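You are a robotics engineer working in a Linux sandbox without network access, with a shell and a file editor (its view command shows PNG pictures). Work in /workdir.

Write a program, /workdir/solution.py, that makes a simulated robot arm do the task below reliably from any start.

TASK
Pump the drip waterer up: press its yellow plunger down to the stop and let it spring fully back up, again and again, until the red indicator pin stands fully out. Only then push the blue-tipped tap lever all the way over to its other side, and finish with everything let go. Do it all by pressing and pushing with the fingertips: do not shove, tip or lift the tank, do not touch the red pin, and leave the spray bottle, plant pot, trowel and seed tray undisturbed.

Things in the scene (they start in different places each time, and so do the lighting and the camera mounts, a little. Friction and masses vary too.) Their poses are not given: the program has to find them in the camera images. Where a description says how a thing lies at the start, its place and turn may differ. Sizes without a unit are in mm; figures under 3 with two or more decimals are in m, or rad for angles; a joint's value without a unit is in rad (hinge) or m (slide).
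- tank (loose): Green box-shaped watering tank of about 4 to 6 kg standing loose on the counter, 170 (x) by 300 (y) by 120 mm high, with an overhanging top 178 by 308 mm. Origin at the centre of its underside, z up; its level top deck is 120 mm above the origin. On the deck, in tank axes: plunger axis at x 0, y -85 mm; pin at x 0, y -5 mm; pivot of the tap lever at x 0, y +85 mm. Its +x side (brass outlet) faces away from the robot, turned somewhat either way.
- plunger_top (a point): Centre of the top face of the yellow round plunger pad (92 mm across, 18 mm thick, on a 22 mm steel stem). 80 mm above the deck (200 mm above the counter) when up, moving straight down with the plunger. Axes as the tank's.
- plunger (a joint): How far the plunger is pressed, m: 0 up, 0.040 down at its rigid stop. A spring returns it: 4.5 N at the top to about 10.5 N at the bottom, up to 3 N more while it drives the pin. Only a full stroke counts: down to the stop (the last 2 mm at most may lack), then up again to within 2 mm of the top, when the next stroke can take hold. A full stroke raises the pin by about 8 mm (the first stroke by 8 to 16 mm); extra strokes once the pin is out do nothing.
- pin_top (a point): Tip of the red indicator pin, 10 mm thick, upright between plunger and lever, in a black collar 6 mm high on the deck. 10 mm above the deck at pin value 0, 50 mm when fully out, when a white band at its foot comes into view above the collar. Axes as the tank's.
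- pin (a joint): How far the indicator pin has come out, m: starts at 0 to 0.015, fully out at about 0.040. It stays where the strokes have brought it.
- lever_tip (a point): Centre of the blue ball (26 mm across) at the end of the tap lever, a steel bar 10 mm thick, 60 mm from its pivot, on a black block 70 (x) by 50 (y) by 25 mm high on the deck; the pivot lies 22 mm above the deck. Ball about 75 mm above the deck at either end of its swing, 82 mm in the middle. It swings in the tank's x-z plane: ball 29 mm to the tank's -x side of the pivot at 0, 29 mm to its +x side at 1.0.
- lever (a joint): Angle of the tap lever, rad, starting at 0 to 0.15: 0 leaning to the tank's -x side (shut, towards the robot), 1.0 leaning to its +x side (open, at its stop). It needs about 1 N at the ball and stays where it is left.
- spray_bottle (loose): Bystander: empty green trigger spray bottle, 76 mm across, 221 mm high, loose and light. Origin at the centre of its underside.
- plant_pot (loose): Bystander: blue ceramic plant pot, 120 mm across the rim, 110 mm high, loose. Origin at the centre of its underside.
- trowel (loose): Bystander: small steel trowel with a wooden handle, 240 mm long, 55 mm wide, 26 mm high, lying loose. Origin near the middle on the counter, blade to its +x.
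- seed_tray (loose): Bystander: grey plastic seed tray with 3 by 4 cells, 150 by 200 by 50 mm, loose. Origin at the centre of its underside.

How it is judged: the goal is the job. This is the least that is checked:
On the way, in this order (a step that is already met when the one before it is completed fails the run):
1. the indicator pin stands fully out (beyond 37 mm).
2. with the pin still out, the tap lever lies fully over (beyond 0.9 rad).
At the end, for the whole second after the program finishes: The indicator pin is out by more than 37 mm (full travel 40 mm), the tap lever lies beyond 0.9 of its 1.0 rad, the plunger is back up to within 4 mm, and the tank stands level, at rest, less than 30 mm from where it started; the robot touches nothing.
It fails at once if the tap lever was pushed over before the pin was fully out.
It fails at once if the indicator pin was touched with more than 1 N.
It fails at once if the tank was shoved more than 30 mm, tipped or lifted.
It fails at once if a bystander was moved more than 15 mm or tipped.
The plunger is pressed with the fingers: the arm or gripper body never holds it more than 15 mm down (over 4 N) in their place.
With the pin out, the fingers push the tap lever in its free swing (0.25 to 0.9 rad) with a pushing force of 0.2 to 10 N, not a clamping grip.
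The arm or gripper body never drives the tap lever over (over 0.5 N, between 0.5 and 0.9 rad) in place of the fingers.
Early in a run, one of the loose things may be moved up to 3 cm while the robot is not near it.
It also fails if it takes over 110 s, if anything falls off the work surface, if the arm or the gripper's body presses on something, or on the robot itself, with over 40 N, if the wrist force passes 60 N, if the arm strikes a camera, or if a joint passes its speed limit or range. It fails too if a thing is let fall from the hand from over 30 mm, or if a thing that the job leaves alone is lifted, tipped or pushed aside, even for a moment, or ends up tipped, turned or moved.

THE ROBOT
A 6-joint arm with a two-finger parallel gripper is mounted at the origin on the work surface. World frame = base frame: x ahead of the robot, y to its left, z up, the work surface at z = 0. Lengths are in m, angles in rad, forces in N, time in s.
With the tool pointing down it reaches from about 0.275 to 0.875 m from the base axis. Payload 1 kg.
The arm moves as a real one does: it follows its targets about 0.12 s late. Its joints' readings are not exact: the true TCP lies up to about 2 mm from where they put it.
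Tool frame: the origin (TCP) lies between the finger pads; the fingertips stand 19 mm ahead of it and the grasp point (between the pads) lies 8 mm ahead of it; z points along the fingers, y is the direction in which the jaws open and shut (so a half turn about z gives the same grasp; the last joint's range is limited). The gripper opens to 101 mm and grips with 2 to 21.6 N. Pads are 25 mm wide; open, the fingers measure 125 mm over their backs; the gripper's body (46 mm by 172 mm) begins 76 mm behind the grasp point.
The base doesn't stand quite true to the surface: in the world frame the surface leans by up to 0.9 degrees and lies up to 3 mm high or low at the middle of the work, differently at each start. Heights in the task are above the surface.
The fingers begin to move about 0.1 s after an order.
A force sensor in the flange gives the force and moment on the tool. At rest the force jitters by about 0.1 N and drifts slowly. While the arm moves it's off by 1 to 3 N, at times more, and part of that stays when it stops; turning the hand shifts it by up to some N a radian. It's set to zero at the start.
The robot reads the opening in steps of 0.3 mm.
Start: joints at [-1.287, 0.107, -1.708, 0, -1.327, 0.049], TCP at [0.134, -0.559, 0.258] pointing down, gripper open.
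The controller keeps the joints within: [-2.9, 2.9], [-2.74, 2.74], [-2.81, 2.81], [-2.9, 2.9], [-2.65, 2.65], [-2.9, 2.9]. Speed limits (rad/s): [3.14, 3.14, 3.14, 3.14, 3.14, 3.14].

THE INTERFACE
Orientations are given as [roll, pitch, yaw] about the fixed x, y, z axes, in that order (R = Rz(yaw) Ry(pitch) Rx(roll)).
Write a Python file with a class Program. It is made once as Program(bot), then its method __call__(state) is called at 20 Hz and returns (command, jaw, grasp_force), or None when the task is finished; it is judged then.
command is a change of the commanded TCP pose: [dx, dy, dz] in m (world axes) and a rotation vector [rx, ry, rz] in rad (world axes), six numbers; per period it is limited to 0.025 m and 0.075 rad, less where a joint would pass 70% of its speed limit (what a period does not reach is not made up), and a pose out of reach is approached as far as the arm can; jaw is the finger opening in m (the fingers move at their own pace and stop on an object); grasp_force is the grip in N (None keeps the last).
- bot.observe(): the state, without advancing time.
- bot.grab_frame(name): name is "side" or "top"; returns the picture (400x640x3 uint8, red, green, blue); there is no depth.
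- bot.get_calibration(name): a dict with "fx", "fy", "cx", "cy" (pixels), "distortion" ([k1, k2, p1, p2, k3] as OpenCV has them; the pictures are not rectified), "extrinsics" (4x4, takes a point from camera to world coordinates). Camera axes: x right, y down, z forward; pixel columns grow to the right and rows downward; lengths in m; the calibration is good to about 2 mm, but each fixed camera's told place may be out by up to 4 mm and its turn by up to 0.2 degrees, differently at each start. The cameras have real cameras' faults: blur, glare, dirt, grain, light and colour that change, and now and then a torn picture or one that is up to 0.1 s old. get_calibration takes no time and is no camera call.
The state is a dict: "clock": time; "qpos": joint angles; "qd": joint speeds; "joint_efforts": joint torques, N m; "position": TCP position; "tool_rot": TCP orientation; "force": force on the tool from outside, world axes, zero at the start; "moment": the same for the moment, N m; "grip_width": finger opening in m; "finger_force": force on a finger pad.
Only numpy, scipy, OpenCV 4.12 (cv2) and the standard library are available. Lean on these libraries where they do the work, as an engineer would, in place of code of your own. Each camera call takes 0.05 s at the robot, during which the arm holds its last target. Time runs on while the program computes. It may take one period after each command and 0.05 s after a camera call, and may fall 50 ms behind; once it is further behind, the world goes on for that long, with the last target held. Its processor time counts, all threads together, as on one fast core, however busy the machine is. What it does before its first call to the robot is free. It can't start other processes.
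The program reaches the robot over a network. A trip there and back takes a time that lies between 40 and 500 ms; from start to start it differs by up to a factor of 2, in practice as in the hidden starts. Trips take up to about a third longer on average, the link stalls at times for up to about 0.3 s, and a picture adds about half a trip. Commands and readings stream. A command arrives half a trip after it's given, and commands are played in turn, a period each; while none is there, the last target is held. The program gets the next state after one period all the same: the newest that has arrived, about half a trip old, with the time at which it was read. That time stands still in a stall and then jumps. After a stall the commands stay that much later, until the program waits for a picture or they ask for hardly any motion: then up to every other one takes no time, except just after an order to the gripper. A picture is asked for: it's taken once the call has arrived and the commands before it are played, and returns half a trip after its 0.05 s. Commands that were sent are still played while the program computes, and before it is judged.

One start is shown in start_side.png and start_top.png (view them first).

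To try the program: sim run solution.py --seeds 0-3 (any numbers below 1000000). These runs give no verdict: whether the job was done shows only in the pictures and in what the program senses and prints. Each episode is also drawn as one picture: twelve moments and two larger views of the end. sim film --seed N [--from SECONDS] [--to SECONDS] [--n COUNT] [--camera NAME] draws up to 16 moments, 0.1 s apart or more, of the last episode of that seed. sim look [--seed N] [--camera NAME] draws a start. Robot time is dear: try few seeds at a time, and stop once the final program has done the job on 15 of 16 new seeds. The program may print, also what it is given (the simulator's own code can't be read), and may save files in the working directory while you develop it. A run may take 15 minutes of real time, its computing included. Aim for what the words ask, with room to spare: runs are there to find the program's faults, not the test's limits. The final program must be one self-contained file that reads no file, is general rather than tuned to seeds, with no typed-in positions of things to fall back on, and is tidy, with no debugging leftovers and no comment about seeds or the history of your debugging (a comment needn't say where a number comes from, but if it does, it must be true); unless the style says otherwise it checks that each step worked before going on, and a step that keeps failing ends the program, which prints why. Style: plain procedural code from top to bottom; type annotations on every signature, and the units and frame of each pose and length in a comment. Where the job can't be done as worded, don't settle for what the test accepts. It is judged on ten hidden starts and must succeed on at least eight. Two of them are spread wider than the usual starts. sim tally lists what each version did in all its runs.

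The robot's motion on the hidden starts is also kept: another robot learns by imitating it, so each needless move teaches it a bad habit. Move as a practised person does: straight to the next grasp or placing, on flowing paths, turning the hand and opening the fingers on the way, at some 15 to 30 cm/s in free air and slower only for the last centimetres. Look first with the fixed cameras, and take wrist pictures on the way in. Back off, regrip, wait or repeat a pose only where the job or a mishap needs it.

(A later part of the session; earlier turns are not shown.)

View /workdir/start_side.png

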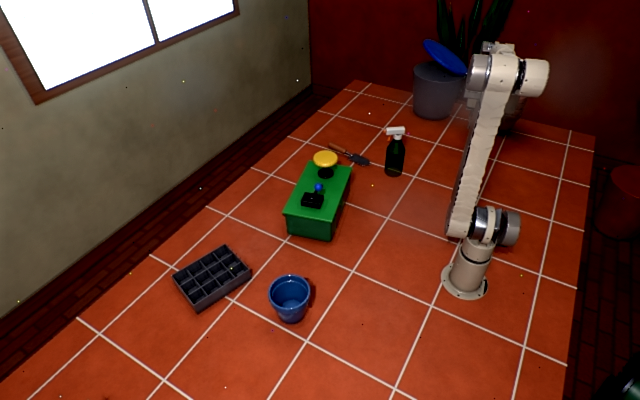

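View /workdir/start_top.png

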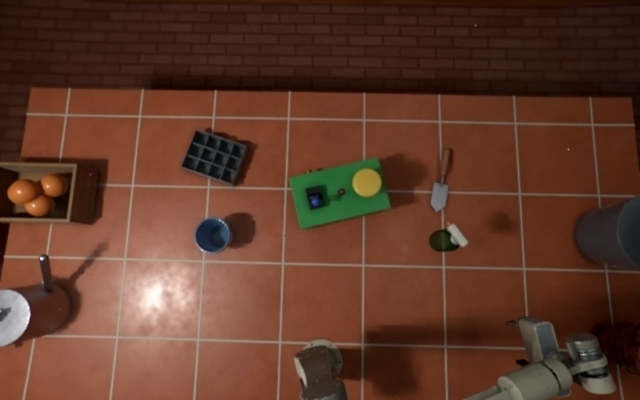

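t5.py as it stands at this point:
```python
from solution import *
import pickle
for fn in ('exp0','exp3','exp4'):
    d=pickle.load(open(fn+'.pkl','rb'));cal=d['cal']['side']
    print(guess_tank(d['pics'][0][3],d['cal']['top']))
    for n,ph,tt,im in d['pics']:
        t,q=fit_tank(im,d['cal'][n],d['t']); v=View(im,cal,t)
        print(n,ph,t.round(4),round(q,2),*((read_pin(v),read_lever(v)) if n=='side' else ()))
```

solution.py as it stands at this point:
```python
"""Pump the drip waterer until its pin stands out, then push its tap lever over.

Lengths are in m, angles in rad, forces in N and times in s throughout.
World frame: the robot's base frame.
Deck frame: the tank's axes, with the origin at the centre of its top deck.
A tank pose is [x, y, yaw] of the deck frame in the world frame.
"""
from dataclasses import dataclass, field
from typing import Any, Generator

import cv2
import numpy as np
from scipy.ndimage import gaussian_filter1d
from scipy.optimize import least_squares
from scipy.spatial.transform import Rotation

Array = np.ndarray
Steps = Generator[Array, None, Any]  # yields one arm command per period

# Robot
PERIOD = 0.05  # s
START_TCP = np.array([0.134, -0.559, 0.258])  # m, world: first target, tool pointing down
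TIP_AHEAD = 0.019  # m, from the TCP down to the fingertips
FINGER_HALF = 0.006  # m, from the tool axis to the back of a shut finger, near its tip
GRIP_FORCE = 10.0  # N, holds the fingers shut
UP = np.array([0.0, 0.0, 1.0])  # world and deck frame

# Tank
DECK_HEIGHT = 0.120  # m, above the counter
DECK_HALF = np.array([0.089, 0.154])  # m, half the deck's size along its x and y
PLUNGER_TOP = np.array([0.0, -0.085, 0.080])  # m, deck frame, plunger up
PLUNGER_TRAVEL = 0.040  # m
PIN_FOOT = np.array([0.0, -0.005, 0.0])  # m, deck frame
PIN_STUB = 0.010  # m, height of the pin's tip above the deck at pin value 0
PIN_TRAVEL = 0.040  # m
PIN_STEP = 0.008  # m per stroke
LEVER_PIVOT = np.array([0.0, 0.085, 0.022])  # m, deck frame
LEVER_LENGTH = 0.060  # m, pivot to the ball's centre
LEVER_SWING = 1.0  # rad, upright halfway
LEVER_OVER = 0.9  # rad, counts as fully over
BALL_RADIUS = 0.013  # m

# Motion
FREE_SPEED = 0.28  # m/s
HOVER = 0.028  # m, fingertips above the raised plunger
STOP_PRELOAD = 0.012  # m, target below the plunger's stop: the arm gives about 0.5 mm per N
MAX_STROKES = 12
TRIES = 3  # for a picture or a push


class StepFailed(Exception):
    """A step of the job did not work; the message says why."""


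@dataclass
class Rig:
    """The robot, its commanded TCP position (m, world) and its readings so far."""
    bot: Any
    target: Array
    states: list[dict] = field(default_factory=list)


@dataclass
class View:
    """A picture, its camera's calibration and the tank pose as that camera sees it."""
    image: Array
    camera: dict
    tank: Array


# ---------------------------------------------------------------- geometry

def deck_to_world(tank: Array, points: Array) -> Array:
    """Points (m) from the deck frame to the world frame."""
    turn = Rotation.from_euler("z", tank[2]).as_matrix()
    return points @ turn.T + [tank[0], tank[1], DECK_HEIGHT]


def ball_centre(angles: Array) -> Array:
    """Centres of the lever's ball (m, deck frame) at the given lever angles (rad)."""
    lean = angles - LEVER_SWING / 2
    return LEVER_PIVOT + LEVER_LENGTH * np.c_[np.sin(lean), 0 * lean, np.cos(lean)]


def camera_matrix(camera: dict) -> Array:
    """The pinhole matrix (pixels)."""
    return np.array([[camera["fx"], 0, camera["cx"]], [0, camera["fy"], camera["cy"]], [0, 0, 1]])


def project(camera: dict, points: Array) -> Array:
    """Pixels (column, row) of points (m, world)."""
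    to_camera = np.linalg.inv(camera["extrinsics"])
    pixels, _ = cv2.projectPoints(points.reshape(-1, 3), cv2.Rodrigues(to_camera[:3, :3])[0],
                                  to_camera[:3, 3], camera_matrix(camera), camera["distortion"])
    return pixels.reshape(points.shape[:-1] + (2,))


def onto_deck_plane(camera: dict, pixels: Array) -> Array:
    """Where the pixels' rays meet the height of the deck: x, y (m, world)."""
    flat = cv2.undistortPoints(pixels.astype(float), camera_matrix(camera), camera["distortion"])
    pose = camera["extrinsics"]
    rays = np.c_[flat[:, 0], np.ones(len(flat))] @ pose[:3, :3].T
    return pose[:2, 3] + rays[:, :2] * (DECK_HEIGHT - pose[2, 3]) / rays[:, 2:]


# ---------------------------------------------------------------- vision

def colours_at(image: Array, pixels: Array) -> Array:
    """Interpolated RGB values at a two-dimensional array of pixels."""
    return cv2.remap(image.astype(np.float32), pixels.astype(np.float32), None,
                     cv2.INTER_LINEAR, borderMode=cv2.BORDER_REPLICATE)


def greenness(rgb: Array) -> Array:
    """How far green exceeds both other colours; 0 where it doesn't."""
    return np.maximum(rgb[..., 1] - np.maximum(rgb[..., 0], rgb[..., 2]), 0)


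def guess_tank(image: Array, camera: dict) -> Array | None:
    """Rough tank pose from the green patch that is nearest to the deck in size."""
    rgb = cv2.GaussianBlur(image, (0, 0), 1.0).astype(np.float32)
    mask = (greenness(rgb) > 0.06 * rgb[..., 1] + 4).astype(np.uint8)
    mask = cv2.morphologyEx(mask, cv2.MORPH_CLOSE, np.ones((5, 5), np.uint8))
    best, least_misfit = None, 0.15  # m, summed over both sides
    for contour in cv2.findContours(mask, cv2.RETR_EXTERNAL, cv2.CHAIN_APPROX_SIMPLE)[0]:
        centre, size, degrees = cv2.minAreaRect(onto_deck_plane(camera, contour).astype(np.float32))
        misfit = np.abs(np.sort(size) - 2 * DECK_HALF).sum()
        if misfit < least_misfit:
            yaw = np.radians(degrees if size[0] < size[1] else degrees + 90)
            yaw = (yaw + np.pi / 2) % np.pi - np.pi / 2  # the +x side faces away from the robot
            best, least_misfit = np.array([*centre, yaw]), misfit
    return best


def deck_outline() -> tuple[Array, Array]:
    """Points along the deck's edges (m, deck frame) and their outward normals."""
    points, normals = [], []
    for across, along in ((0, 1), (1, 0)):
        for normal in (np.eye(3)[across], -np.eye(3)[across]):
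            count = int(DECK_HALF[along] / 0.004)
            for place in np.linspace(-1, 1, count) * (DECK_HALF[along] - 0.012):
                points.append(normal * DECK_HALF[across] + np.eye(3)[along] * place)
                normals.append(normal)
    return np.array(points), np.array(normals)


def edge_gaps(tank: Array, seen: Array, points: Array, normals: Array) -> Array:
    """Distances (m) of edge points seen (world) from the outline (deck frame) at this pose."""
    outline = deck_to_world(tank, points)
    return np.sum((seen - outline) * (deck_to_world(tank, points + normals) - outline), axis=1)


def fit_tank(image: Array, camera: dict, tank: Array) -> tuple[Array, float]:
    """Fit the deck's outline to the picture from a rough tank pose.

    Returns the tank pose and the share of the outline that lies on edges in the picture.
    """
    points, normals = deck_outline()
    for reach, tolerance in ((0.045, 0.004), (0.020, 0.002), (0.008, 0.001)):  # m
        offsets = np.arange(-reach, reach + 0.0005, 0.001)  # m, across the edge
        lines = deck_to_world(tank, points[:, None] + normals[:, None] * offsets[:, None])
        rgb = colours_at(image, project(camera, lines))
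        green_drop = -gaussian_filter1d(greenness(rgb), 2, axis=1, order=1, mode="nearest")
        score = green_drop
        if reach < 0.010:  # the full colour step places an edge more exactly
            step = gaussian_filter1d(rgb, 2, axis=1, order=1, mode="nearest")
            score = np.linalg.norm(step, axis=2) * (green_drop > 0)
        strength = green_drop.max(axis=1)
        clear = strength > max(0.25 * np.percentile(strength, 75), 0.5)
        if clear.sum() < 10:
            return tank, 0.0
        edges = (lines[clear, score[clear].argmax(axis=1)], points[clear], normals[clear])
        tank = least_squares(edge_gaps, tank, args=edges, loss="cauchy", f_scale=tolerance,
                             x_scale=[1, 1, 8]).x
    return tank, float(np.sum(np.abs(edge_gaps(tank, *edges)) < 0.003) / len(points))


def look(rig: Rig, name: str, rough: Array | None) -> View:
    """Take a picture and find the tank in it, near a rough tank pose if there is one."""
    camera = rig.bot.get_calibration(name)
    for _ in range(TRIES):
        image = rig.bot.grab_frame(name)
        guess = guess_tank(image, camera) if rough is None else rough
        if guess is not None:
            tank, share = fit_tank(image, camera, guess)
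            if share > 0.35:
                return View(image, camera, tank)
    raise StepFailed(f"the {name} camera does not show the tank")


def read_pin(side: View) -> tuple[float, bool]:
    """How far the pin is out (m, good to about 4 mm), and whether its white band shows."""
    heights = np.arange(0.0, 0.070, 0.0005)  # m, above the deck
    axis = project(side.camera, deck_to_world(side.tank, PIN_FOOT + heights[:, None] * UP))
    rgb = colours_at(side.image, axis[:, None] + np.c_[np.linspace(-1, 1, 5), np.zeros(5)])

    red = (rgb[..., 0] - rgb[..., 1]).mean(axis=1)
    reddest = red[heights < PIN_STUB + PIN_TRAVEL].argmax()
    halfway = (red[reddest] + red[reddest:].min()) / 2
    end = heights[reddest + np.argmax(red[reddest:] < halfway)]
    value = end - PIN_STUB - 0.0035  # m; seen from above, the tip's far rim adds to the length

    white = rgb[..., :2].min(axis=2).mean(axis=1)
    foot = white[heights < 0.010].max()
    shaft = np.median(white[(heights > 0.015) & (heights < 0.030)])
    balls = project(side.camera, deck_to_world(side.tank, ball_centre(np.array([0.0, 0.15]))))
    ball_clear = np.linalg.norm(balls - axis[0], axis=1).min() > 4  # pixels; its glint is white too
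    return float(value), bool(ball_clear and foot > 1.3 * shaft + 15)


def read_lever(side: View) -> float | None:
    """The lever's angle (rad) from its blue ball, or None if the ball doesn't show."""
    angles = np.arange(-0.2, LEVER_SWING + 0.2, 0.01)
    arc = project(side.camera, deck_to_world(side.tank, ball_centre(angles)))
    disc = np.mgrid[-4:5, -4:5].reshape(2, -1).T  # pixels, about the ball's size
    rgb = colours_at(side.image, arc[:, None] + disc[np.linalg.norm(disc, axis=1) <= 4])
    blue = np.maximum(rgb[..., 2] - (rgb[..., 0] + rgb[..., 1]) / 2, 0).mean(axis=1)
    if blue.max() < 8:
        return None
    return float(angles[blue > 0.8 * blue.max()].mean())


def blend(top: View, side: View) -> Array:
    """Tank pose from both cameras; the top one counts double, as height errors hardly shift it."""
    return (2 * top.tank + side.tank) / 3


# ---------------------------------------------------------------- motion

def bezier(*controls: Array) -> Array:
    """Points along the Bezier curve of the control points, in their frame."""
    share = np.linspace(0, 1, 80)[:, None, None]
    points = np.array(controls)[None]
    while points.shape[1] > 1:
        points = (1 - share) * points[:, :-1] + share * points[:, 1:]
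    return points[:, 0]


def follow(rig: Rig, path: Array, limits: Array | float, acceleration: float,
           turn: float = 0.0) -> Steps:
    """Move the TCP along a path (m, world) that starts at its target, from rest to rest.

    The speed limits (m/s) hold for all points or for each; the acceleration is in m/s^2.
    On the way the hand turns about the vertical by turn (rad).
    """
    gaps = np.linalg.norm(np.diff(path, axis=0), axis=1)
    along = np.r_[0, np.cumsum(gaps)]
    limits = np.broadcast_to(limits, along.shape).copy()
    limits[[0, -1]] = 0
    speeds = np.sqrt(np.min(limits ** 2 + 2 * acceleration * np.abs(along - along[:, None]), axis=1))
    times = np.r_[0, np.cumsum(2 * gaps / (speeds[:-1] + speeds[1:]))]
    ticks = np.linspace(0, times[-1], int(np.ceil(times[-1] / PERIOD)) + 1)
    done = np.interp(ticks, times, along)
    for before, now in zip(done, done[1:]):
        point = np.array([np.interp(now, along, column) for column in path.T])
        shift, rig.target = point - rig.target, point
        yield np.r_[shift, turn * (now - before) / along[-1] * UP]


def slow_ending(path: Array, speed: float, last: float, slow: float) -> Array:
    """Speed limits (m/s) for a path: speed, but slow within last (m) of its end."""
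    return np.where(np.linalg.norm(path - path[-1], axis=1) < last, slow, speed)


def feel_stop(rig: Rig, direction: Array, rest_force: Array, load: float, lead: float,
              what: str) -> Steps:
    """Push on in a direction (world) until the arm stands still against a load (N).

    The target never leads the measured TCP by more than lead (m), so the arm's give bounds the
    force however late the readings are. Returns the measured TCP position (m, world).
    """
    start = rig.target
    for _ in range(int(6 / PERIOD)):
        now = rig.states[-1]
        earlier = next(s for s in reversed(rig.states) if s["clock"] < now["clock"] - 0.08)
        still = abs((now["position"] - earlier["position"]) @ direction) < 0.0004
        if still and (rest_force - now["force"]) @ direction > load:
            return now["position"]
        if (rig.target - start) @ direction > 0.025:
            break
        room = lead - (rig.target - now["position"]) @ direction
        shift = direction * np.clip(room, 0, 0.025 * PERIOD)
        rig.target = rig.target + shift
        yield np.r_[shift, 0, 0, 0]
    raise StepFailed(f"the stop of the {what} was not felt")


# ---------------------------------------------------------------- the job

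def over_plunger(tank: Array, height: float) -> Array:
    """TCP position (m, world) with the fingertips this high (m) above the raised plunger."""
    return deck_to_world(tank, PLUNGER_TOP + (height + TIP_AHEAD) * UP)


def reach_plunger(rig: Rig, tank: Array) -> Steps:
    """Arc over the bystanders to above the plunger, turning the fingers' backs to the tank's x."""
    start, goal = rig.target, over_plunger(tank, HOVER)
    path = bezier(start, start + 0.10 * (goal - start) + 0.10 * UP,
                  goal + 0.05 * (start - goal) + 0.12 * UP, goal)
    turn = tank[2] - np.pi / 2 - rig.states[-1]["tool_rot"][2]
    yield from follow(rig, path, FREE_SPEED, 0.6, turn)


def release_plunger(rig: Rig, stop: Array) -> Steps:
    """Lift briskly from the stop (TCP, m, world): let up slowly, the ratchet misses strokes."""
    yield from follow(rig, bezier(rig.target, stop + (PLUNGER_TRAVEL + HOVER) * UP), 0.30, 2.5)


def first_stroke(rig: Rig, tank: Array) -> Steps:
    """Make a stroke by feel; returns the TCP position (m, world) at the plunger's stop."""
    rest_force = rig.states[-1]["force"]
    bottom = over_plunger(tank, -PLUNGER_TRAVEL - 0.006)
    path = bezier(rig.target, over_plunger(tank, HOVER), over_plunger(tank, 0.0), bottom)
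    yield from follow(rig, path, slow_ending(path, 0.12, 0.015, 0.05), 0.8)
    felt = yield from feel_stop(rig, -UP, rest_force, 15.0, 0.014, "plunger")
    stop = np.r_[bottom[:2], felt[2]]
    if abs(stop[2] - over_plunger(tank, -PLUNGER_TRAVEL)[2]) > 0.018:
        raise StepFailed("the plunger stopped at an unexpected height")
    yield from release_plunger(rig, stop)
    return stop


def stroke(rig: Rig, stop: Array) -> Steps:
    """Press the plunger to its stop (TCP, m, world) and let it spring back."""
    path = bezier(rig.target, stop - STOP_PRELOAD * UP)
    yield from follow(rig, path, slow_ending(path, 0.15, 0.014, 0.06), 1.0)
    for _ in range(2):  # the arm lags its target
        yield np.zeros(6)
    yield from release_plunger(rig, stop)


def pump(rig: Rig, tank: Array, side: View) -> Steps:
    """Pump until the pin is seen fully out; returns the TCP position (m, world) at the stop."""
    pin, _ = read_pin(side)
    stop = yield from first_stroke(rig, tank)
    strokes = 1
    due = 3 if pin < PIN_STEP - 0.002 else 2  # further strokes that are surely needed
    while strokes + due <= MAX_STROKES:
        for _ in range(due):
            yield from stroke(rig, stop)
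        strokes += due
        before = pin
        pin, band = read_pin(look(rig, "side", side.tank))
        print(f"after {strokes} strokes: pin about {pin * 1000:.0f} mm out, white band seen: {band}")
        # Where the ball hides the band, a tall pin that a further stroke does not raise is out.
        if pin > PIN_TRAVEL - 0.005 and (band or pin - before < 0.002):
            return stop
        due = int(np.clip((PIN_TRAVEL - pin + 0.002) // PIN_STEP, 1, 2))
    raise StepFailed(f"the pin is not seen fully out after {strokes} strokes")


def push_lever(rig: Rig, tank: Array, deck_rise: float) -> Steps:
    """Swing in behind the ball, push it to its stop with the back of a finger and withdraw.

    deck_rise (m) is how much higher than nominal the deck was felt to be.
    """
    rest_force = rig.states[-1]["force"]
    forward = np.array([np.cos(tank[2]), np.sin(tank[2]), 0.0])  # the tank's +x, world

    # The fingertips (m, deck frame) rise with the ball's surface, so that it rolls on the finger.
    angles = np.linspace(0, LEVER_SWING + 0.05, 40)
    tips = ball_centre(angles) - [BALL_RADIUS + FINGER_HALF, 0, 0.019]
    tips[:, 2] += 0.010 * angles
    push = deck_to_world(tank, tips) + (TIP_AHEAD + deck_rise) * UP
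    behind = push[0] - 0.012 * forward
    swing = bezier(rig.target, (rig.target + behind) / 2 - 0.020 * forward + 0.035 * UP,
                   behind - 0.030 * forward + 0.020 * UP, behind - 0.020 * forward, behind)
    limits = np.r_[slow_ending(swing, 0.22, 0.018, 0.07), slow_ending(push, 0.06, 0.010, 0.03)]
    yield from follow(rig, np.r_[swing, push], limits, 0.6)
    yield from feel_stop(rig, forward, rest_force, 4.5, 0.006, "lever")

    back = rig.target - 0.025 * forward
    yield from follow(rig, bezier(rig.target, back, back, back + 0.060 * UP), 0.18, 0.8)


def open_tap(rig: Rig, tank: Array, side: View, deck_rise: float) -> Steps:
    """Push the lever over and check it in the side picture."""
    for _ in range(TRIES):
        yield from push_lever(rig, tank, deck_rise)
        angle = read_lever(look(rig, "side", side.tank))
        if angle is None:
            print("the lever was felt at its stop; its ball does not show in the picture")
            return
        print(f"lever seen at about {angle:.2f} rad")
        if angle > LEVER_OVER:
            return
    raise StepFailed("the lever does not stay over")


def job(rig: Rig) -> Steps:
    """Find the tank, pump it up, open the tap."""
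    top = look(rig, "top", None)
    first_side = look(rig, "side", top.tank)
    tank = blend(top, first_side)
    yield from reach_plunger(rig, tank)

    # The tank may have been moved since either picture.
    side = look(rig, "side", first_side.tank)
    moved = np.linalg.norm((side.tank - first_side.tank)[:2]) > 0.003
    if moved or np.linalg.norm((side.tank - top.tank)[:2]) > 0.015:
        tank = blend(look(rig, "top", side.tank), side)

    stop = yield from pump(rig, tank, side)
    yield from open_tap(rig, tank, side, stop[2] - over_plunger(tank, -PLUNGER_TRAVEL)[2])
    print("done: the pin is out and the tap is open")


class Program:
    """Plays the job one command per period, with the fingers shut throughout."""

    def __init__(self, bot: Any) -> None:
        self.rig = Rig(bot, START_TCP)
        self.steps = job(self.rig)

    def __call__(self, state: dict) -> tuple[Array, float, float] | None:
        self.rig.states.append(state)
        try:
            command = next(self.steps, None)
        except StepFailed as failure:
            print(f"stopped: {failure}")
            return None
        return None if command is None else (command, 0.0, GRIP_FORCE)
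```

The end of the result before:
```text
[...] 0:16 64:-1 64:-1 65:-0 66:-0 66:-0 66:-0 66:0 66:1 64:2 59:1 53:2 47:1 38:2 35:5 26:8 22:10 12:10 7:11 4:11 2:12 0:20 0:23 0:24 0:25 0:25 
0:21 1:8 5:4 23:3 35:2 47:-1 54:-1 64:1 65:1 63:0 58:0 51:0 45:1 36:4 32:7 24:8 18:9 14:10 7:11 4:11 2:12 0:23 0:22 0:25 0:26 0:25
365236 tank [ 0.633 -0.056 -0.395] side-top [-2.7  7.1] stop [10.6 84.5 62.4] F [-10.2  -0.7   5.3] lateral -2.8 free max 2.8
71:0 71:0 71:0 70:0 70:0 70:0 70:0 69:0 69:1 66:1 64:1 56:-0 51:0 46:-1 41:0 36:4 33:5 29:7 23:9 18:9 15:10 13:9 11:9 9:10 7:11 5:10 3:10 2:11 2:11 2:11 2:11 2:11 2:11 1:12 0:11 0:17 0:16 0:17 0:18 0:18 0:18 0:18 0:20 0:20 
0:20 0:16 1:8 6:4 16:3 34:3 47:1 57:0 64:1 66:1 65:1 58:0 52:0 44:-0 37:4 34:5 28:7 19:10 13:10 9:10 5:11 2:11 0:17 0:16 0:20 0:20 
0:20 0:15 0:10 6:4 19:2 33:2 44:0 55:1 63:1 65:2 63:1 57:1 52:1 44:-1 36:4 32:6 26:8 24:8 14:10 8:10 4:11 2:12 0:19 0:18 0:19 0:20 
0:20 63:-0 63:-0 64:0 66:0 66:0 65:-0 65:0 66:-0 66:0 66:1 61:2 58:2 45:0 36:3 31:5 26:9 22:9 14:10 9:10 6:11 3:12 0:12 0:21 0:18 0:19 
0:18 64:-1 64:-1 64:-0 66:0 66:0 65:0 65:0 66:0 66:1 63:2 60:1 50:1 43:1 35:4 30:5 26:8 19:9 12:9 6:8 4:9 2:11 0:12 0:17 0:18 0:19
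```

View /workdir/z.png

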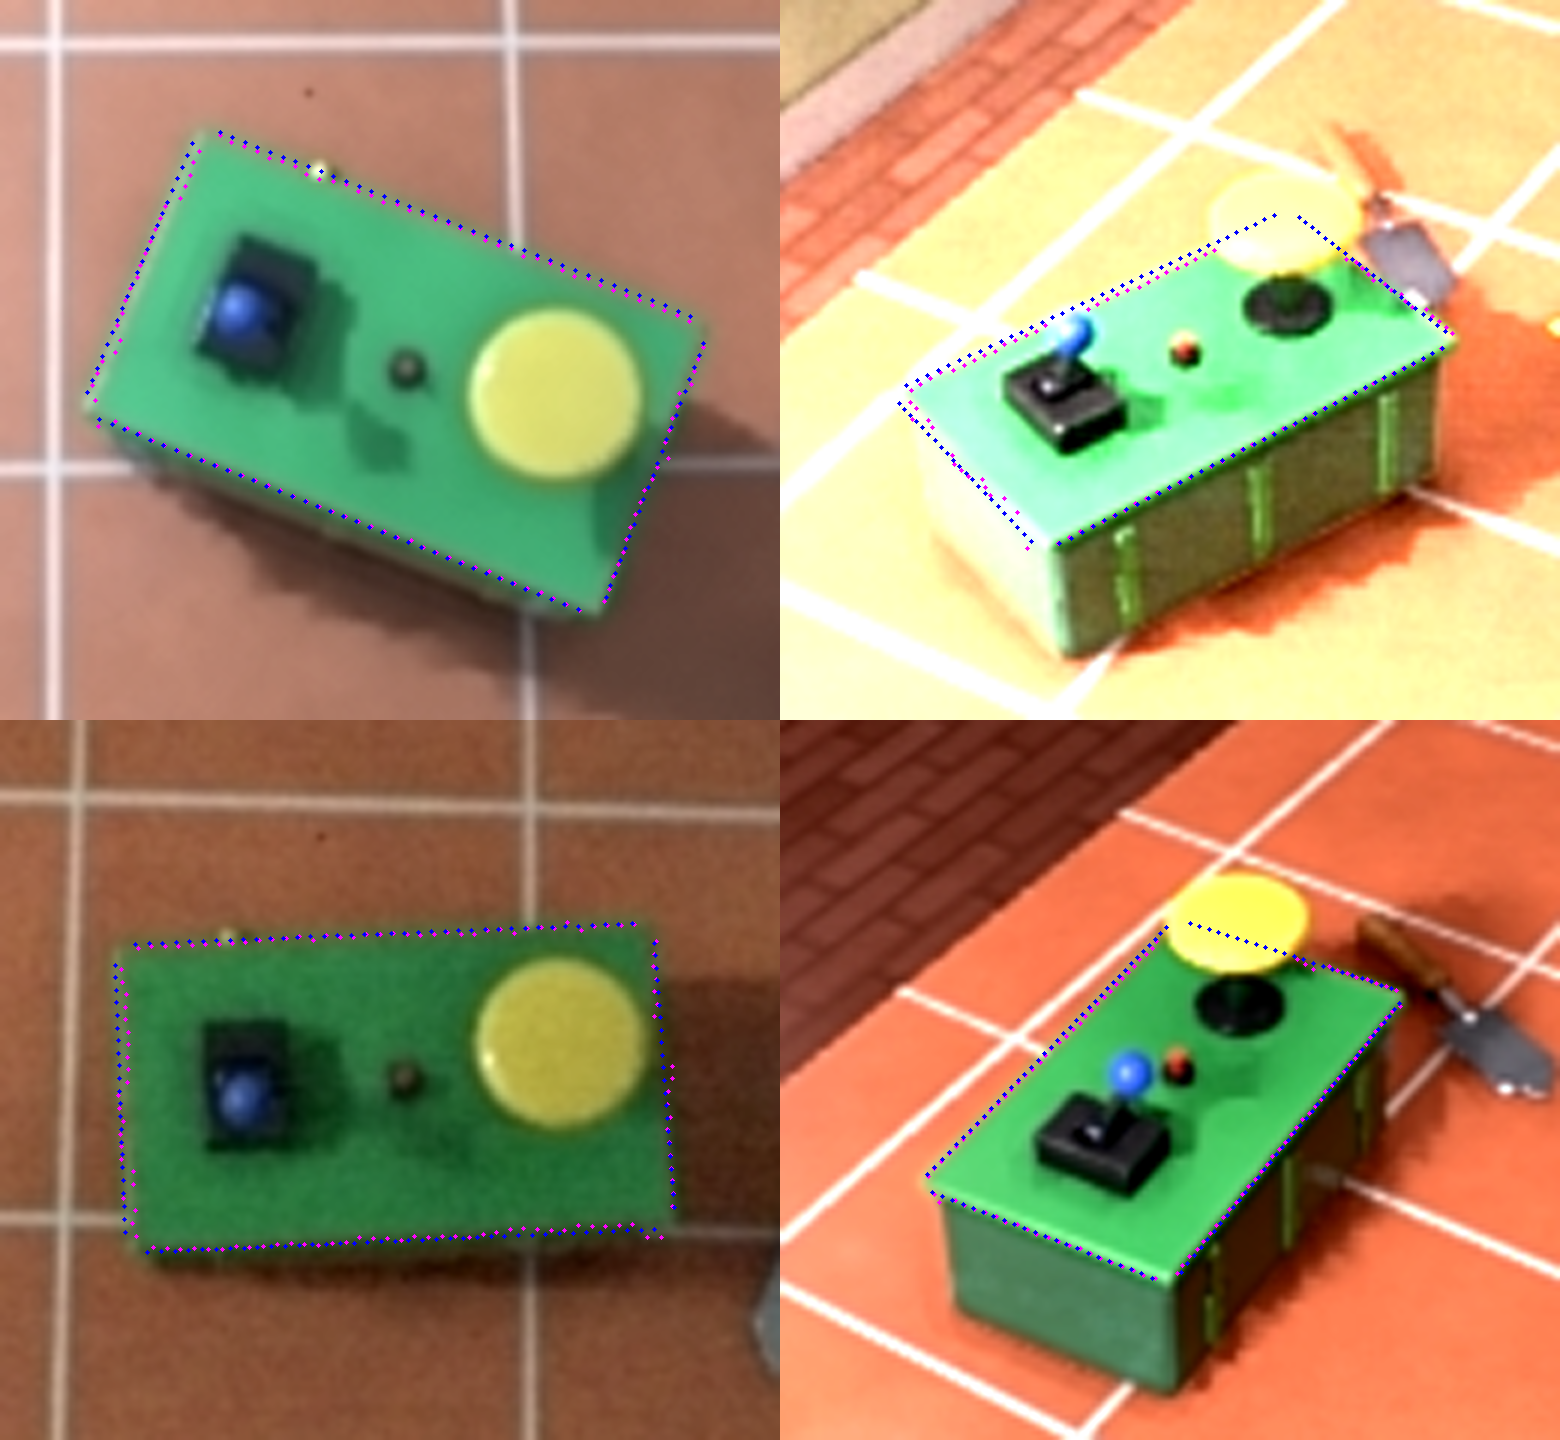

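```bash
cd /workdir; python3 - <<'E'
s=open('solution.py').read()
def rep(a,b):
    global s
    assert s.count(a)==1,a
    s=s.replace(a,b)
rep("from scipy.spatial","from scipy.signal import find_peaks\nfrom scipy.spatial")
rep("FINGER_HALF = 0.006","FINGER_HALF = 0.007")
rep('''def edge_gaps(tank: Array, seen: Array, points: Array, normals: Array) -> Array:
    """Distances (m) of edge points seen (world) from the outline (deck frame) at this pose."""
    outline = deck_to_world(tank, points)
    return np.sum((seen - outline) * (deck_to_world(tank, points + normals) - outline), axis=1)
''','''def edge_gaps(fit: Array, seen: Array, points: Array, normals: Array) -> Array:
    """Distances (m) of edge points seen (world) from the outline (deck frame).

    fit is a tank pose followed by an inset (m): in a bright picture all edges creep inwards.
    """
    outline = deck_to_world(fit, points)
    outward = deck_to_world(fit, points + normals) - outline
    return np.sum((seen - outline) * outward, axis=1) + np.clip(fit[3], -0.001, 0.003)
''')
rep('''        tank = least_squares(edge_gaps, tank, args=edges, loss="cauchy", f_scale=tolerance,
                             x_scale=[1, 1, 8]).x
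    return tank, float(np.sum(np.abs(edge_gaps(tank, *edges)) < 0.003) / len(points))
''','''        fit = least_squares(edge_gaps, np.r_[tank, 0.001], args=edges, loss="cauchy",
                            f_scale=tolerance, x_scale=[1, 1, 8, 1], max_nfev=20).x
        tank = fit[:3]
    return tank, float(np.sum(np.abs(edge_gaps(fit, *edges)) < 0.004) / len(points))
''')
rep("((0.045, 0.004), (0.020, 0.002), (0.008, 0.001))","((0.045, 0.004), (0.020, 0.002), (0.008, 0.002))")
rep("heights = np.arange(0.0, 0.070, 0.0005)","heights = np.arange(-0.008, 0.070, 0.0005)")
rep('''    foot = white[heights < 0.010].max()
    shaft = np.median(white[(heights > 0.015) & (heights < 0.030)])
''','''    peaks, _ = find_peaks(white[heights < 0.024], prominence=12)
    band = np.any((heights[peaks] > -0.003) & (heights[peaks] < 0.012))
''')
rep('''    ball_clear = np.linalg.norm(balls - axis[0], axis=1).min() > 4  # pixels; its glint is white too
    return float(value), bool(ball_clear and foot > 1.3 * shaft + 15)
''','''    foot = axis[np.abs(heights).argmin()]
    ball_clear = np.linalg.norm(balls - foot, axis=1).min() > 4  # pixels; its glint is white too
    return float(value), bool(band and ball_clear)
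''')
rep("* UP), 0.30, 2.5)","* UP), 0.40, 4.0)")
rep('''    rest_force = rig.states[-1]["force"]
    bottom''','''    rest_force = rig.bot.observe()["force"]
    bottom''')
rep("over_plunger(tank, HOVER), over_plunger(tank, 0.0), bottom)","over_plunger(tank, HOVER), over_plunger(tank, HOVER), bottom)")
rep('''    rest_force = rig.states[-1]["force"]
    forward''','''    forward''')
rep('''    yield from follow(rig, np.r_[swing, push], limits, 0.6)
''','''    first_reading = len(rig.states)
    yield from follow(rig, np.r_[swing, push], limits, 0.6)
    rest_force = np.median([state["force"] for state in rig.states[first_reading:]], axis=0)
''')
open('solution.py','w').write(s)
E
python3 -c "
import numpy as np,sys,runpy; np.set_printoptions(linewidth=250); sys.argv='x 372436 362127 359131 368344 365236'.split(); runpy.run_path('pins.py')" | cut -c1-75; python3 t5.py | grep side | cut -c1-90
mkdir -p looks; for s in $(seq 100 129); do for c in top side; do f=$(sim look --seed $s --camera $c | sed 's/picture: //'); mv $f looks/${c}_$s.png; done; done
python3 - <<'E'
import cv2,numpy as np
for c,(x0,y0) in (('top',(190,110)),('side',(200,120))):
    im=[cv2.imread(f'looks/{c}_{s}.png')[y0:y0+190,x0:x0+250] for s in range(100,130)]
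    cv2.imwrite(f'{c}s.png',np.vstack([np.hstack(im[i:i+6]) for i in range(0,30,6)]))
E
```

View /workdir/tops.png

View /workdir/sides.png

```text
372436 [0.4791 0.2098 0.6548] 0.88 deck rise 0.0005
    4.5 [-1.3 -5.5  0.7] 0.76 pin 9.0 False ball 9.9 w [  0   0   0   1   3
    10.7 [-1.4 -5.5  0.8] 0.74 pin 42.5 True ball 9.9 w [ 0  6 15 15  7  0 
    12.4 [-1.4 -5.4  1.2] 0.76 pin 43.5 True ball 9.9 w [ 2 16 32 36 19  3 
    16.7 [  0.2  -6.7 -10.3] 0.73 pin 39.0 True ball 9.6 w [13 25 25 13  1 
362127 [ 0.6641 -0.0515  0.0707] 0.91 deck rise -0.0009
    4.2 [-0.3 11.   0.4] 0.88 pin 14.0 False ball 7.0 w [ 18  24  16  21  2
    9.4 [-0.2 11.2  0. ] 0.88 pin 42.5 True ball 7.0 w [ 13  34  48  71  97
    11.2 [-0.4 11.4  1.1] 0.85 pin 43.0 True ball 7.0 w [ 17  44  69 105 14
    15.4 [ 0.  10.9  2.3] 0.81 pin 40.0 True ball 6.9 w [ 25  48  69 104 13
359131 [0.4822 0.0805 0.0577] 0.93 deck rise -0.0023
    4.1 [-2.1  4.2 -4.3] 0.88 pin 12.0 False ball 7.3 w [ 27   8  16  26  3
    9.1 [-2.2  4.2 -5.2] 0.87 pin 40.0 True ball 7.4 w [ 62  71 109 147 144
368344 [ 0.4543  0.0424 -0.0181] 1.0 deck rise 0.0045
    3.9 [2.1 5.2 7.3] 0.88 pin 10.5 False ball 7.7 w [ 23  10   6  18  29  
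    8.8 [2.2 5.4 7.4] 0.84 pin 24.0 False ball 7.7 w [ 34  15   3   8  14  
    11.8 [2.1 5.1 7.4] 0.87 pin 40.5 True ball 7.7 w [ 58  70  90 128 163 1
365236 [ 0.6323 -0.0584 -0.3951] 0.94 deck rise -0.0019
    4.2 [-2.5  7.1 -0.2] 0.7 pin 8.5 False ball 17.9 w [ 46  27  52  53  57
    9.5 [-3.8  4.7 -2.2] 0.76 pin 36.0 False ball 17.9 w [ 22  24  36  41  
    11.3 [-3.5  5.1 -0.4] 0.75 pin 44.5 True ball 17.9 w [ 34  57 105 145 1
    13.1 [-3.6  5.3 -2.7] 0.72 pin 45.0 True ball 17.9 w [ 35  51 101 145 1
side  [ 0.4564  0.0476 -0.0084] 0.84 (0.010000000000000028, False) 0.1550000000000003
side go [ 0.4563  0.0479 -0.0104] 0.83 (0.010500000000000028, False) 0.1550000000000003
side up0 [ 0.4563  0.0478 -0.0113] 0.85 (0.017500000000000033, False) 0.1550000000000003
side up1 [ 0.4565  0.0477 -0.0085] 0.88 (0.017500000000000033, False) 0.1550000000000003
side up2 [ 0.4564  0.048  -0.0107] 0.84 (0.02400000000000004, False) 0.1550000000000003
side up3 [ 0.4563  0.0479 -0.0106] 0.85 (0.02500000000000004, False) 0.1550000000000003
side up4 [ 0.4564  0.0476 -0.0098] 0.87 (0.034500000000000045, False) 0.1650000000000003
side lift [ 0.4565  0.0478 -0.0107] 0.83 (0.035000000000000045, False) 0.1550000000000003
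side lift [ 0.4567  0.0486 -0.0105] 0.63 (0.028000000000000042, False) 0.1500000000000003
side push [ 0.4566  0.048  -0.006 ] 0.74 (0.035500000000000045, False) 0.6250000000000008
side push [ 0.4568  0.0476 -0.0041] 0.7 (0.034000000000000044, False) 1.045000000000001
side back [ 0.4566  0.0479 -0.0059] 0.76 (0.035000000000000045, False) 0.9900000000000011
side  [ 0.6103 -0.0057 -0.2265] 0.87 (0.007000000000000025, False) 0.12500000000000028
side go [ 0.6101 -0.0053 -0.225 ] 0.87 (0.007500000000000026, False) 0.13000000000000028
side up0 [ 0.61   -0.0053 -0.2258] 0.87 (0.017000000000000032, False) 0.13000000000000028
side up1 [ 0.61   -0.0054 -0.2256] 0.87 (0.023500000000000038, False) 0.13000000000000028
side up2 [ 0.6099 -0.0053 -0.2254] 0.88 (0.030000000000000044, False) 0.13000000000000028
side up3 [ 0.61   -0.0053 -0.2258] 0.87 (0.04050000000000005, True) 0.13000000000000028
side up4 [ 0.6099 -0.0053 -0.2261] 0.87 (0.04050000000000005, True) 0.12500000000000028
side up5 [ 0.6098 -0.0053 -0.2268] 0.87 (0.04150000000000005, True) 0.13000000000000028
side  [ 0.6103 -0.0057 -0.2265] 0.87 (0.007000000000000025, False) 0.12500000000000028
side go [ 0.6101 -0.0053 -0.225 ] 0.87 (0.007500000000000026, False) 0.13000000000000028
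side up0 [ 0.61   -0.0052 -0.2259] 0.87 (0.017000000000000032, False) 0.12500000000000028
side up1 [ 0.61   -0.0052 -0.2255] 0.87 (0.017000000000000032, False) 0.12500000000000028
side up2 [ 0.6099 -0.0053 -0.2258] 0.88 (0.023500000000000038, False) 0.13000000000000028
side up3 [ 0.61   -0.0051 -0.2257] 0.87 (0.02400000000000004, False) 0.13000000000000028
side up4 [ 0.61   -0.0053 -0.2255] 0.87 (0.028500000000000043, False) 0.12500000000000028
side up5 [ 0.6099 -0.0053 -0.2263] 0.87 (0.029000000000000043, False) 0.13000000000000028
```

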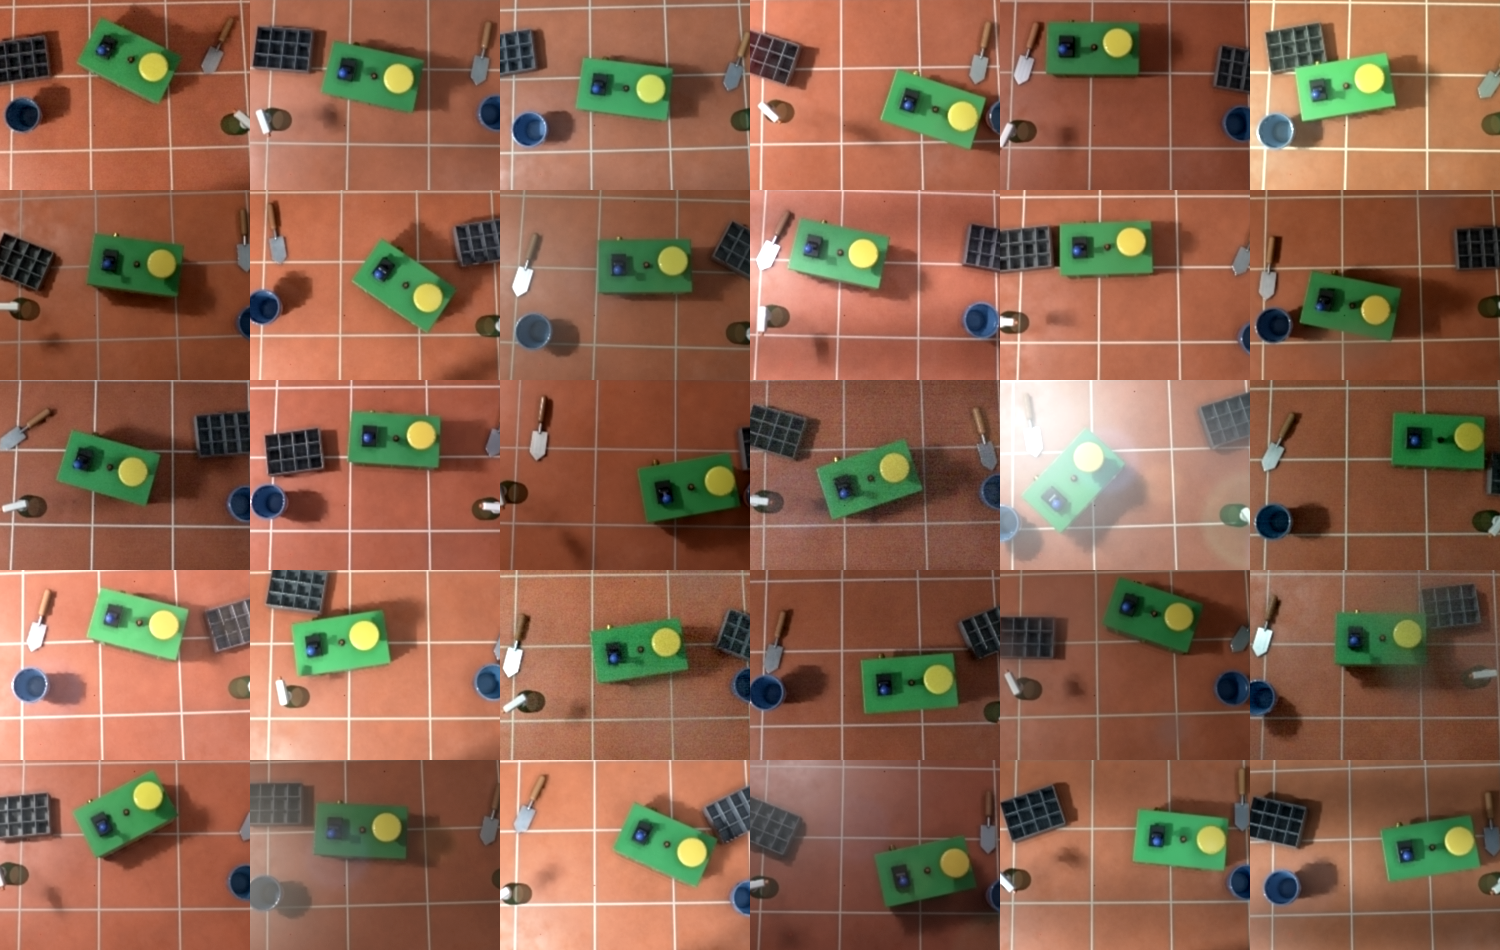

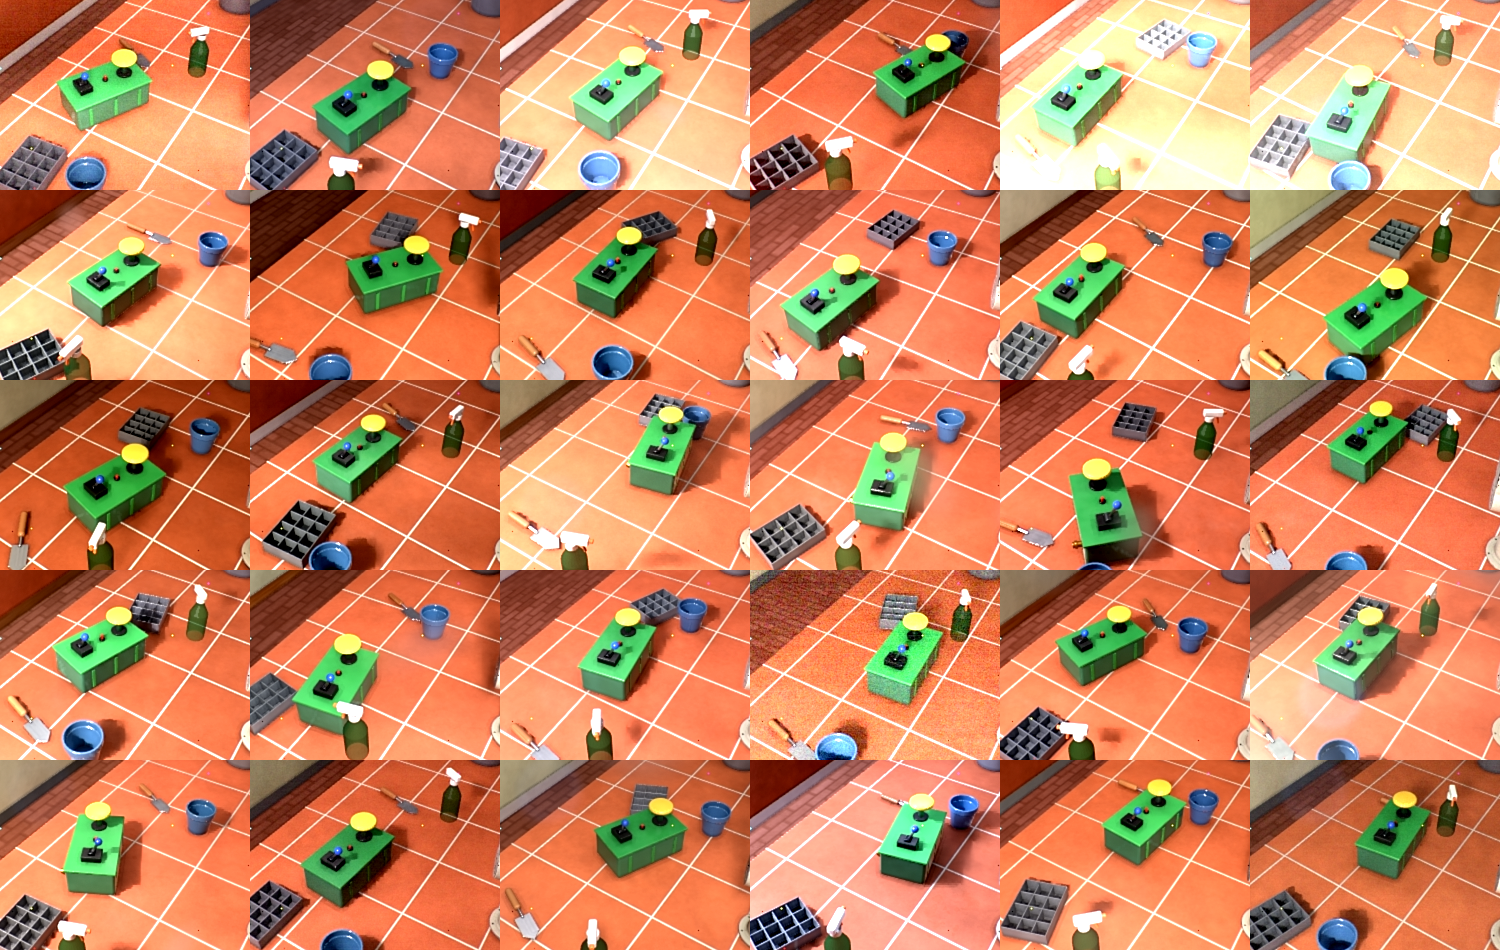

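```bash
cd /workdir; python3 - <<'E'
s=open('solution.py').read()
def rep(a,b):
    global s
    assert s.count(a)==1,a
    s=s.replace(a,b)
rep('''def read_pin(side: View) -> tuple[float, bool]:
    """How far the pin is out (m, good to about 4 mm), and whether its white band shows."""
''','''def look_again(rig: Rig, side: View) -> View:
    """A new side picture of the tank, which stands where it stood."""
    return View(rig.bot.grab_frame("side"), side.camera, side.tank)


def read_pin(side: View) -> tuple[float, bool]:
    """How far the pin is out (m, to about 3 mm; NaN if hidden) and whether its white band shows."""
''')
rep('''    halfway =''','''    if red[reddest] < 5:
        return np.nan, False
    halfway =''')
rep("PIN_STUB - 0.0035 ","PIN_STUB - 0.005 ")
rep("prominence=12","prominence=20")
a=s.index("def pump("); b=s.index("def push_lever")
s=s[:a]+'''def pin_is_out(pin: float, band: bool, idle_strokes: int) -> bool:
    """Judge a pin reading (m): the shorter it is, the more other evidence it takes.

    The lever's ball may hide the band; then strokes that raised the pin no further stand in.
    """
    lacking = PIN_TRAVEL - pin
    return (lacking < 0.0005 or (lacking < 0.004 and (band or idle_strokes >= 1))
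            or (lacking < 0.007 and idle_strokes >= 3))


def pump(rig: Rig, tank: Array, side: View) -> Steps:
    """Pump until the pin is seen fully out; returns the TCP position (m, world) at the stop."""
    pin, _ = read_pin(side)
    stop = yield from first_stroke(rig, tank)
    strokes, idle_strokes = 1, 0
    due = 3 if pin < PIN_STEP - 0.001 else 2  # further strokes before the next look
    while strokes + due <= MAX_STROKES:
        for _ in range(due):
            yield from stroke(rig, stop)
        strokes += due
        before = pin
        pin, band = read_pin(look_again(rig, side))
        idle_strokes = idle_strokes + due if abs(pin - before) < 0.002 else 0
        print(f"after {strokes} strokes: pin about {pin * 1000:.0f} mm out, band seen: {band}")
        if pin_is_out(pin, band, idle_strokes):
            return stop
        due = 2 if pin < PIN_TRAVEL - 1.7 * PIN_STEP else 1
    raise StepFailed(f"the pin is not seen fully out after {strokes} strokes")


'''+s[b:]
rep('read_lever(look(rig, "side", side.tank))','read_lever(look_again(rig, side))')
rep('''        tank = blend(look(rig, "top", side.tank), side)
''','''        print("the pictures disagree on the tank's place: looking again")
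        side = look(rig, "side", side.tank)
        tank = blend(look(rig, "top", side.tank), side)
''')
rep("[:2]) > 0.003\n","[:2]) > 0.004\n")
rep("[:2]) > 0.015:","[:2]) > 0.018:")
open('solution.py','w').write(s)
E
cat > t7.py <<'E'
from solution import *
import pickle,glob,time
cal=pickle.load(open('cap0.pkl','rb'))['ctop']
for f in sorted(glob.glob('looks/top*')):
    im=cv2.imread(f)[:,:,::-1].copy(); t0=time.process_time(); g=guess_tank(im,cal); t,q=fit_tank(im,cal,g)
    print(f[-7:-4],t.round(3),((g-t)*1e3).round(),round(q,2),round(time.process_time()-t0,3))
E
python3 t7.py; cat solution.py wrap.txt > dev.py; sim run dev.py --seeds 104,107,114,116,121,123
```

```text
100 [ 0.635  0.018 -0.488] [ 0. -2. 22.] 0.92 0.045
101 [ 0.58   0.04  -0.244] [ 1.  0. 10.] 0.97 0.045
102 [ 0.54   0.035 -0.15 ] [-0. -2.  3.] 0.97 0.027
103 [ 0.468 -0.157 -0.341] [ -1.  -2. -10.] 0.93 0.032
104 [ 0.68   0.14  -0.024] [-1. -1.  4.] 0.98 0.03
105 [0.548 0.134 0.149] [13. 13. 11.] 1.0 0.043
106 [ 0.585 -0.003 -0.161] [-1.  1.  3.] 0.95 0.033
107 [ 0.515 -0.062 -0.621] [ 2. -1. -0.] 0.96 0.029
108 [ 0.582 -0.034 -0.017] [-3.  2. 12.] 0.93 0.025
109 [ 0.629  0.153 -0.237] [-2. -0. -7.] 0.99 0.027
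110 [0.645 0.097 0.013] [-1.  1.  6.] 1.0 0.025
111 [ 0.451  0.116 -0.22 ] [-0.  2.  9.] 0.94 0.029
112 [ 0.544  0.089 -0.296] [ 0. -2.  1.] 0.97 0.032
113 [ 0.638 -0.035 -0.084] [-2.  0. -2.] 0.98 0.032
114 [ 0.472 -0.177  0.149] [-1.  0.  4.] 0.88 0.03
115 [0.504 0.055 0.301] [-1. -2. -4.] 0.97 0.058
116 [0.505 0.205 0.802] [-26.  22. -15.] 0.86 0.038
117 [ 0.631 -0.181 -0.068] [-3. -3. -9.] 0.94 0.036
118 [ 0.658 -0.011 -0.275] [-1. -2.  2.] 0.97 0.039
119 [0.594 0.148 0.135] [ 1. -1.  7.] 1.0 0.047
120 [ 0.566 -0.013  0.134] [-1.  0. -2.] 0.91 0.022
121 [ 0.455 -0.077  0.056] [ 2. -2.  0.] 0.97 0.03
122 [ 0.689 -0.064 -0.349] [-3.  0.  2.] 0.95 0.029
123 [ 0.606  0.012 -0.029] [-2. -6.  8.] 0.92 0.027
124 [0.659 0.031 0.462] [-3. -1. -1.] 0.93 0.029
125 [ 0.602  0.08  -0.061] [-2.  0.  2.] 0.93 0.026
126 [ 0.55  -0.101 -0.443] [ 1. -0. -2.] 0.94 0.022
127 [ 0.462 -0.131  0.193] [-2.  1. -4.] 0.9 0.031
128 [ 0.566 -0.154 -0.125] [ 1. -1.  1.] 0.94 0.024
129 [ 0.537 -0.152  0.14 ] [1. 1. 2.] 0.93 0.02
seed 104: stopped at 4.43 s: the program stopped with an error, or used up its computing time (4.43 s)
  peaks (forces smoothed over 0.04 s; joint_speed as a share of its limit): {'wrist_N': 0.85, 'joint_speed': 0.21}
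  printed:
    Traceback (most recent call last):
      File "/workdir/dev.py", line 462, in __call__
        r=_P.__call__(s,st)
      File "/workdir/dev.py", line 445, in __call__
        command = next(self.steps, None)
      File "/workdir/dev.py", line 430, in job
        stop = yield from pump(rig, tank, side)
               ^^^^^^^^^^^^^^^^^^^^^^^^^^^^^^^^
      File "/workdir/dev.py", line 359, in pump
        stop = yield from first_stroke(rig, tank)
               ^^^^^^^^^^^^^^^^^^^^^^^^^^^^^^^^^^
      File "/workdir/dev.py", line 325, in first_stroke
        rest_force = rig.bot.observe()["force"]
                     ^^^^^^^^^^^^^^^
    AttributeError: '_Bot' object has no attribute 'observe'
seed 107: stopped at 3.59 s: the program stopped with an error, or used up its computing time (3.59 s)
  peaks (forces smoothed over 0.04 s; joint_speed as a share of its limit): {'wrist_N': 1.04, 'joint_speed': 0.33}
  printed:
    Traceback (most recent call last):
      File "/workdir/dev.py", line 462, in __call__
        r=_P.__call__(s,st)
      File "/workdir/dev.py", line 445, in __call__
        command = next(self.steps, None)
      File "/workdir/dev.py", line 430, in job
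        stop = yield from pump(rig, tank, side)
               ^^^^^^^^^^^^^^^^^^^^^^^^^^^^^^^^
      File "/workdir/dev.py", line 359, in pump
        stop = yield from first_stroke(rig, tank)
               ^^^^^^^^^^^^^^^^^^^^^^^^^^^^^^^^^^
      File "/workdir/dev.py", line 325, in first_stroke
        rest_force = rig.bot.observe()["force"]
                     ^^^^^^^^^^^^^^^
    AttributeError: '_Bot' object has no attribute 'observe'
seed 114: stopped at 3.68 s: the program stopped with an error, or used up its computing time (3.68 s)
  peaks (forces smoothed over 0.04 s; joint_speed as a share of its limit): {'wrist_N': 0.96, 'joint_speed': 0.18}
  printed:
    Traceback (most recent call last):
      File "/workdir/dev.py", line 462, in __call__
        r=_P.__call__(s,st)
      File "/workdir/dev.py", line 445, in __call__
        command = next(self.steps, None)
      File "/workdir/dev.py", line 430, in job
        stop = yield from pump(rig, tank, side)
               ^^^^^^^^^^^^^^^^^^^^^^^^^^^^^^^^
      File "/workdir/dev.py", line 359, in pump
        stop = yield from first_stroke(rig, tank)
               ^^^^^^^^^^^^^^^^^^^^^^^^^^^^^^^^^^
      File "/workdir/dev.py", line 325, in first_stroke
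        rest_force = rig.bot.observe()["force"]
                     ^^^^^^^^^^^^^^^
    AttributeError: '_Bot' object has no attribute 'observe'
seed 116: stopped at 4.43 s: the program stopped with an error, or used up its computing time (4.43 s)
  peaks (forces smoothed over 0.04 s; joint_speed as a share of its limit): {'wrist_N': 0.87, 'joint_speed': 0.22}
  printed:
    Traceback (most recent call last):
      File "/workdir/dev.py", line 462, in __call__
        r=_P.__call__(s,st)
      File "/workdir/dev.py", line 445, in __call__
        command = next(self.steps, None)
      File "/workdir/dev.py", line 430, in job
        stop = yield from pump(rig, tank, side)
               ^^^^^^^^^^^^^^^^^^^^^^^^^^^^^^^^
      File "/workdir/dev.py", line 359, in pump
        stop = yield from first_stroke(rig, tank)
               ^^^^^^^^^^^^^^^^^^^^^^^^^^^^^^^^^^
      File "/workdir/dev.py", line 325, in first_stroke
        rest_force = rig.bot.observe()["force"]
                     ^^^^^^^^^^^^^^^
    AttributeError: '_Bot' object has no attribute 'observe'
seed 121: stopped at 3.49 s: the program stopped with an error, or used up its computing time (3.49 s)
  peaks (forces smoothed over 0.04 s; joint_speed as a share of its limit): {'wrist_N': 1.0, 'joint_speed': 0.21}
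  printed:
    Traceback (most recent call last):
      File "/workdir/dev.py", line 462, in __call__
        r=_P.__call__(s,st)
      File "/workdir/dev.py", line 445, in __call__
        command = next(self.steps, None)
      File "/workdir/dev.py", line 430, in job
        stop = yield from pump(rig, tank, side)
               ^^^^^^^^^^^^^^^^^^^^^^^^^^^^^^^^
      File "/workdir/dev.py", line 359, in pump
        stop = yield from first_stroke(rig, tank)
               ^^^^^^^^^^^^^^^^^^^^^^^^^^^^^^^^^^
      File "/workdir/dev.py", line 325, in first_stroke
        rest_force = rig.bot.observe()["force"]
                     ^^^^^^^^^^^^^^^
    AttributeError: '_Bot' object has no attribute 'observe'
seed 123: stopped at 4.36 s: the program stopped with an error, or used up its computing time (4.36 s)
  peaks (forces smoothed over 0.04 s; joint_speed as a share of its limit): {'wrist_N': 0.95, 'joint_speed': 0.21}
  printed:
    Traceback (most recent call last):
      File "/workdir/dev.py", line 462, in __call__
        r=_P.__call__(s,st)
      File "/workdir/dev.py", line 445, in __call__
        command = next(self.steps, None)
      File "/workdir/dev.py", line 430, in job
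        stop = yield from pump(rig, tank, side)
               ^^^^^^^^^^^^^^^^^^^^^^^^^^^^^^^^
      File "/workdir/dev.py", line 359, in pump
        stop = yield from first_stroke(rig, tank)
               ^^^^^^^^^^^^^^^^^^^^^^^^^^^^^^^^^^
      File "/workdir/dev.py", line 325, in first_stroke
        rest_force = rig.bot.observe()["force"]
                     ^^^^^^^^^^^^^^^
    AttributeError: '_Bot' object has no attribute 'observe'
seed 104 drawn, picture: /workdir/pics/film_18_104.png
seed 107 drawn, picture: /workdir/pics/film_18_107.png
seed 114 drawn, picture: /workdir/pics/film_18_114.png
seed 116 drawn, picture: /workdir/pics/film_18_116.png
seed 121 drawn, picture: /workdir/pics/film_18_121.png
seed 123 drawn, picture: /workdir/pics/film_18_123.png
6 run
```

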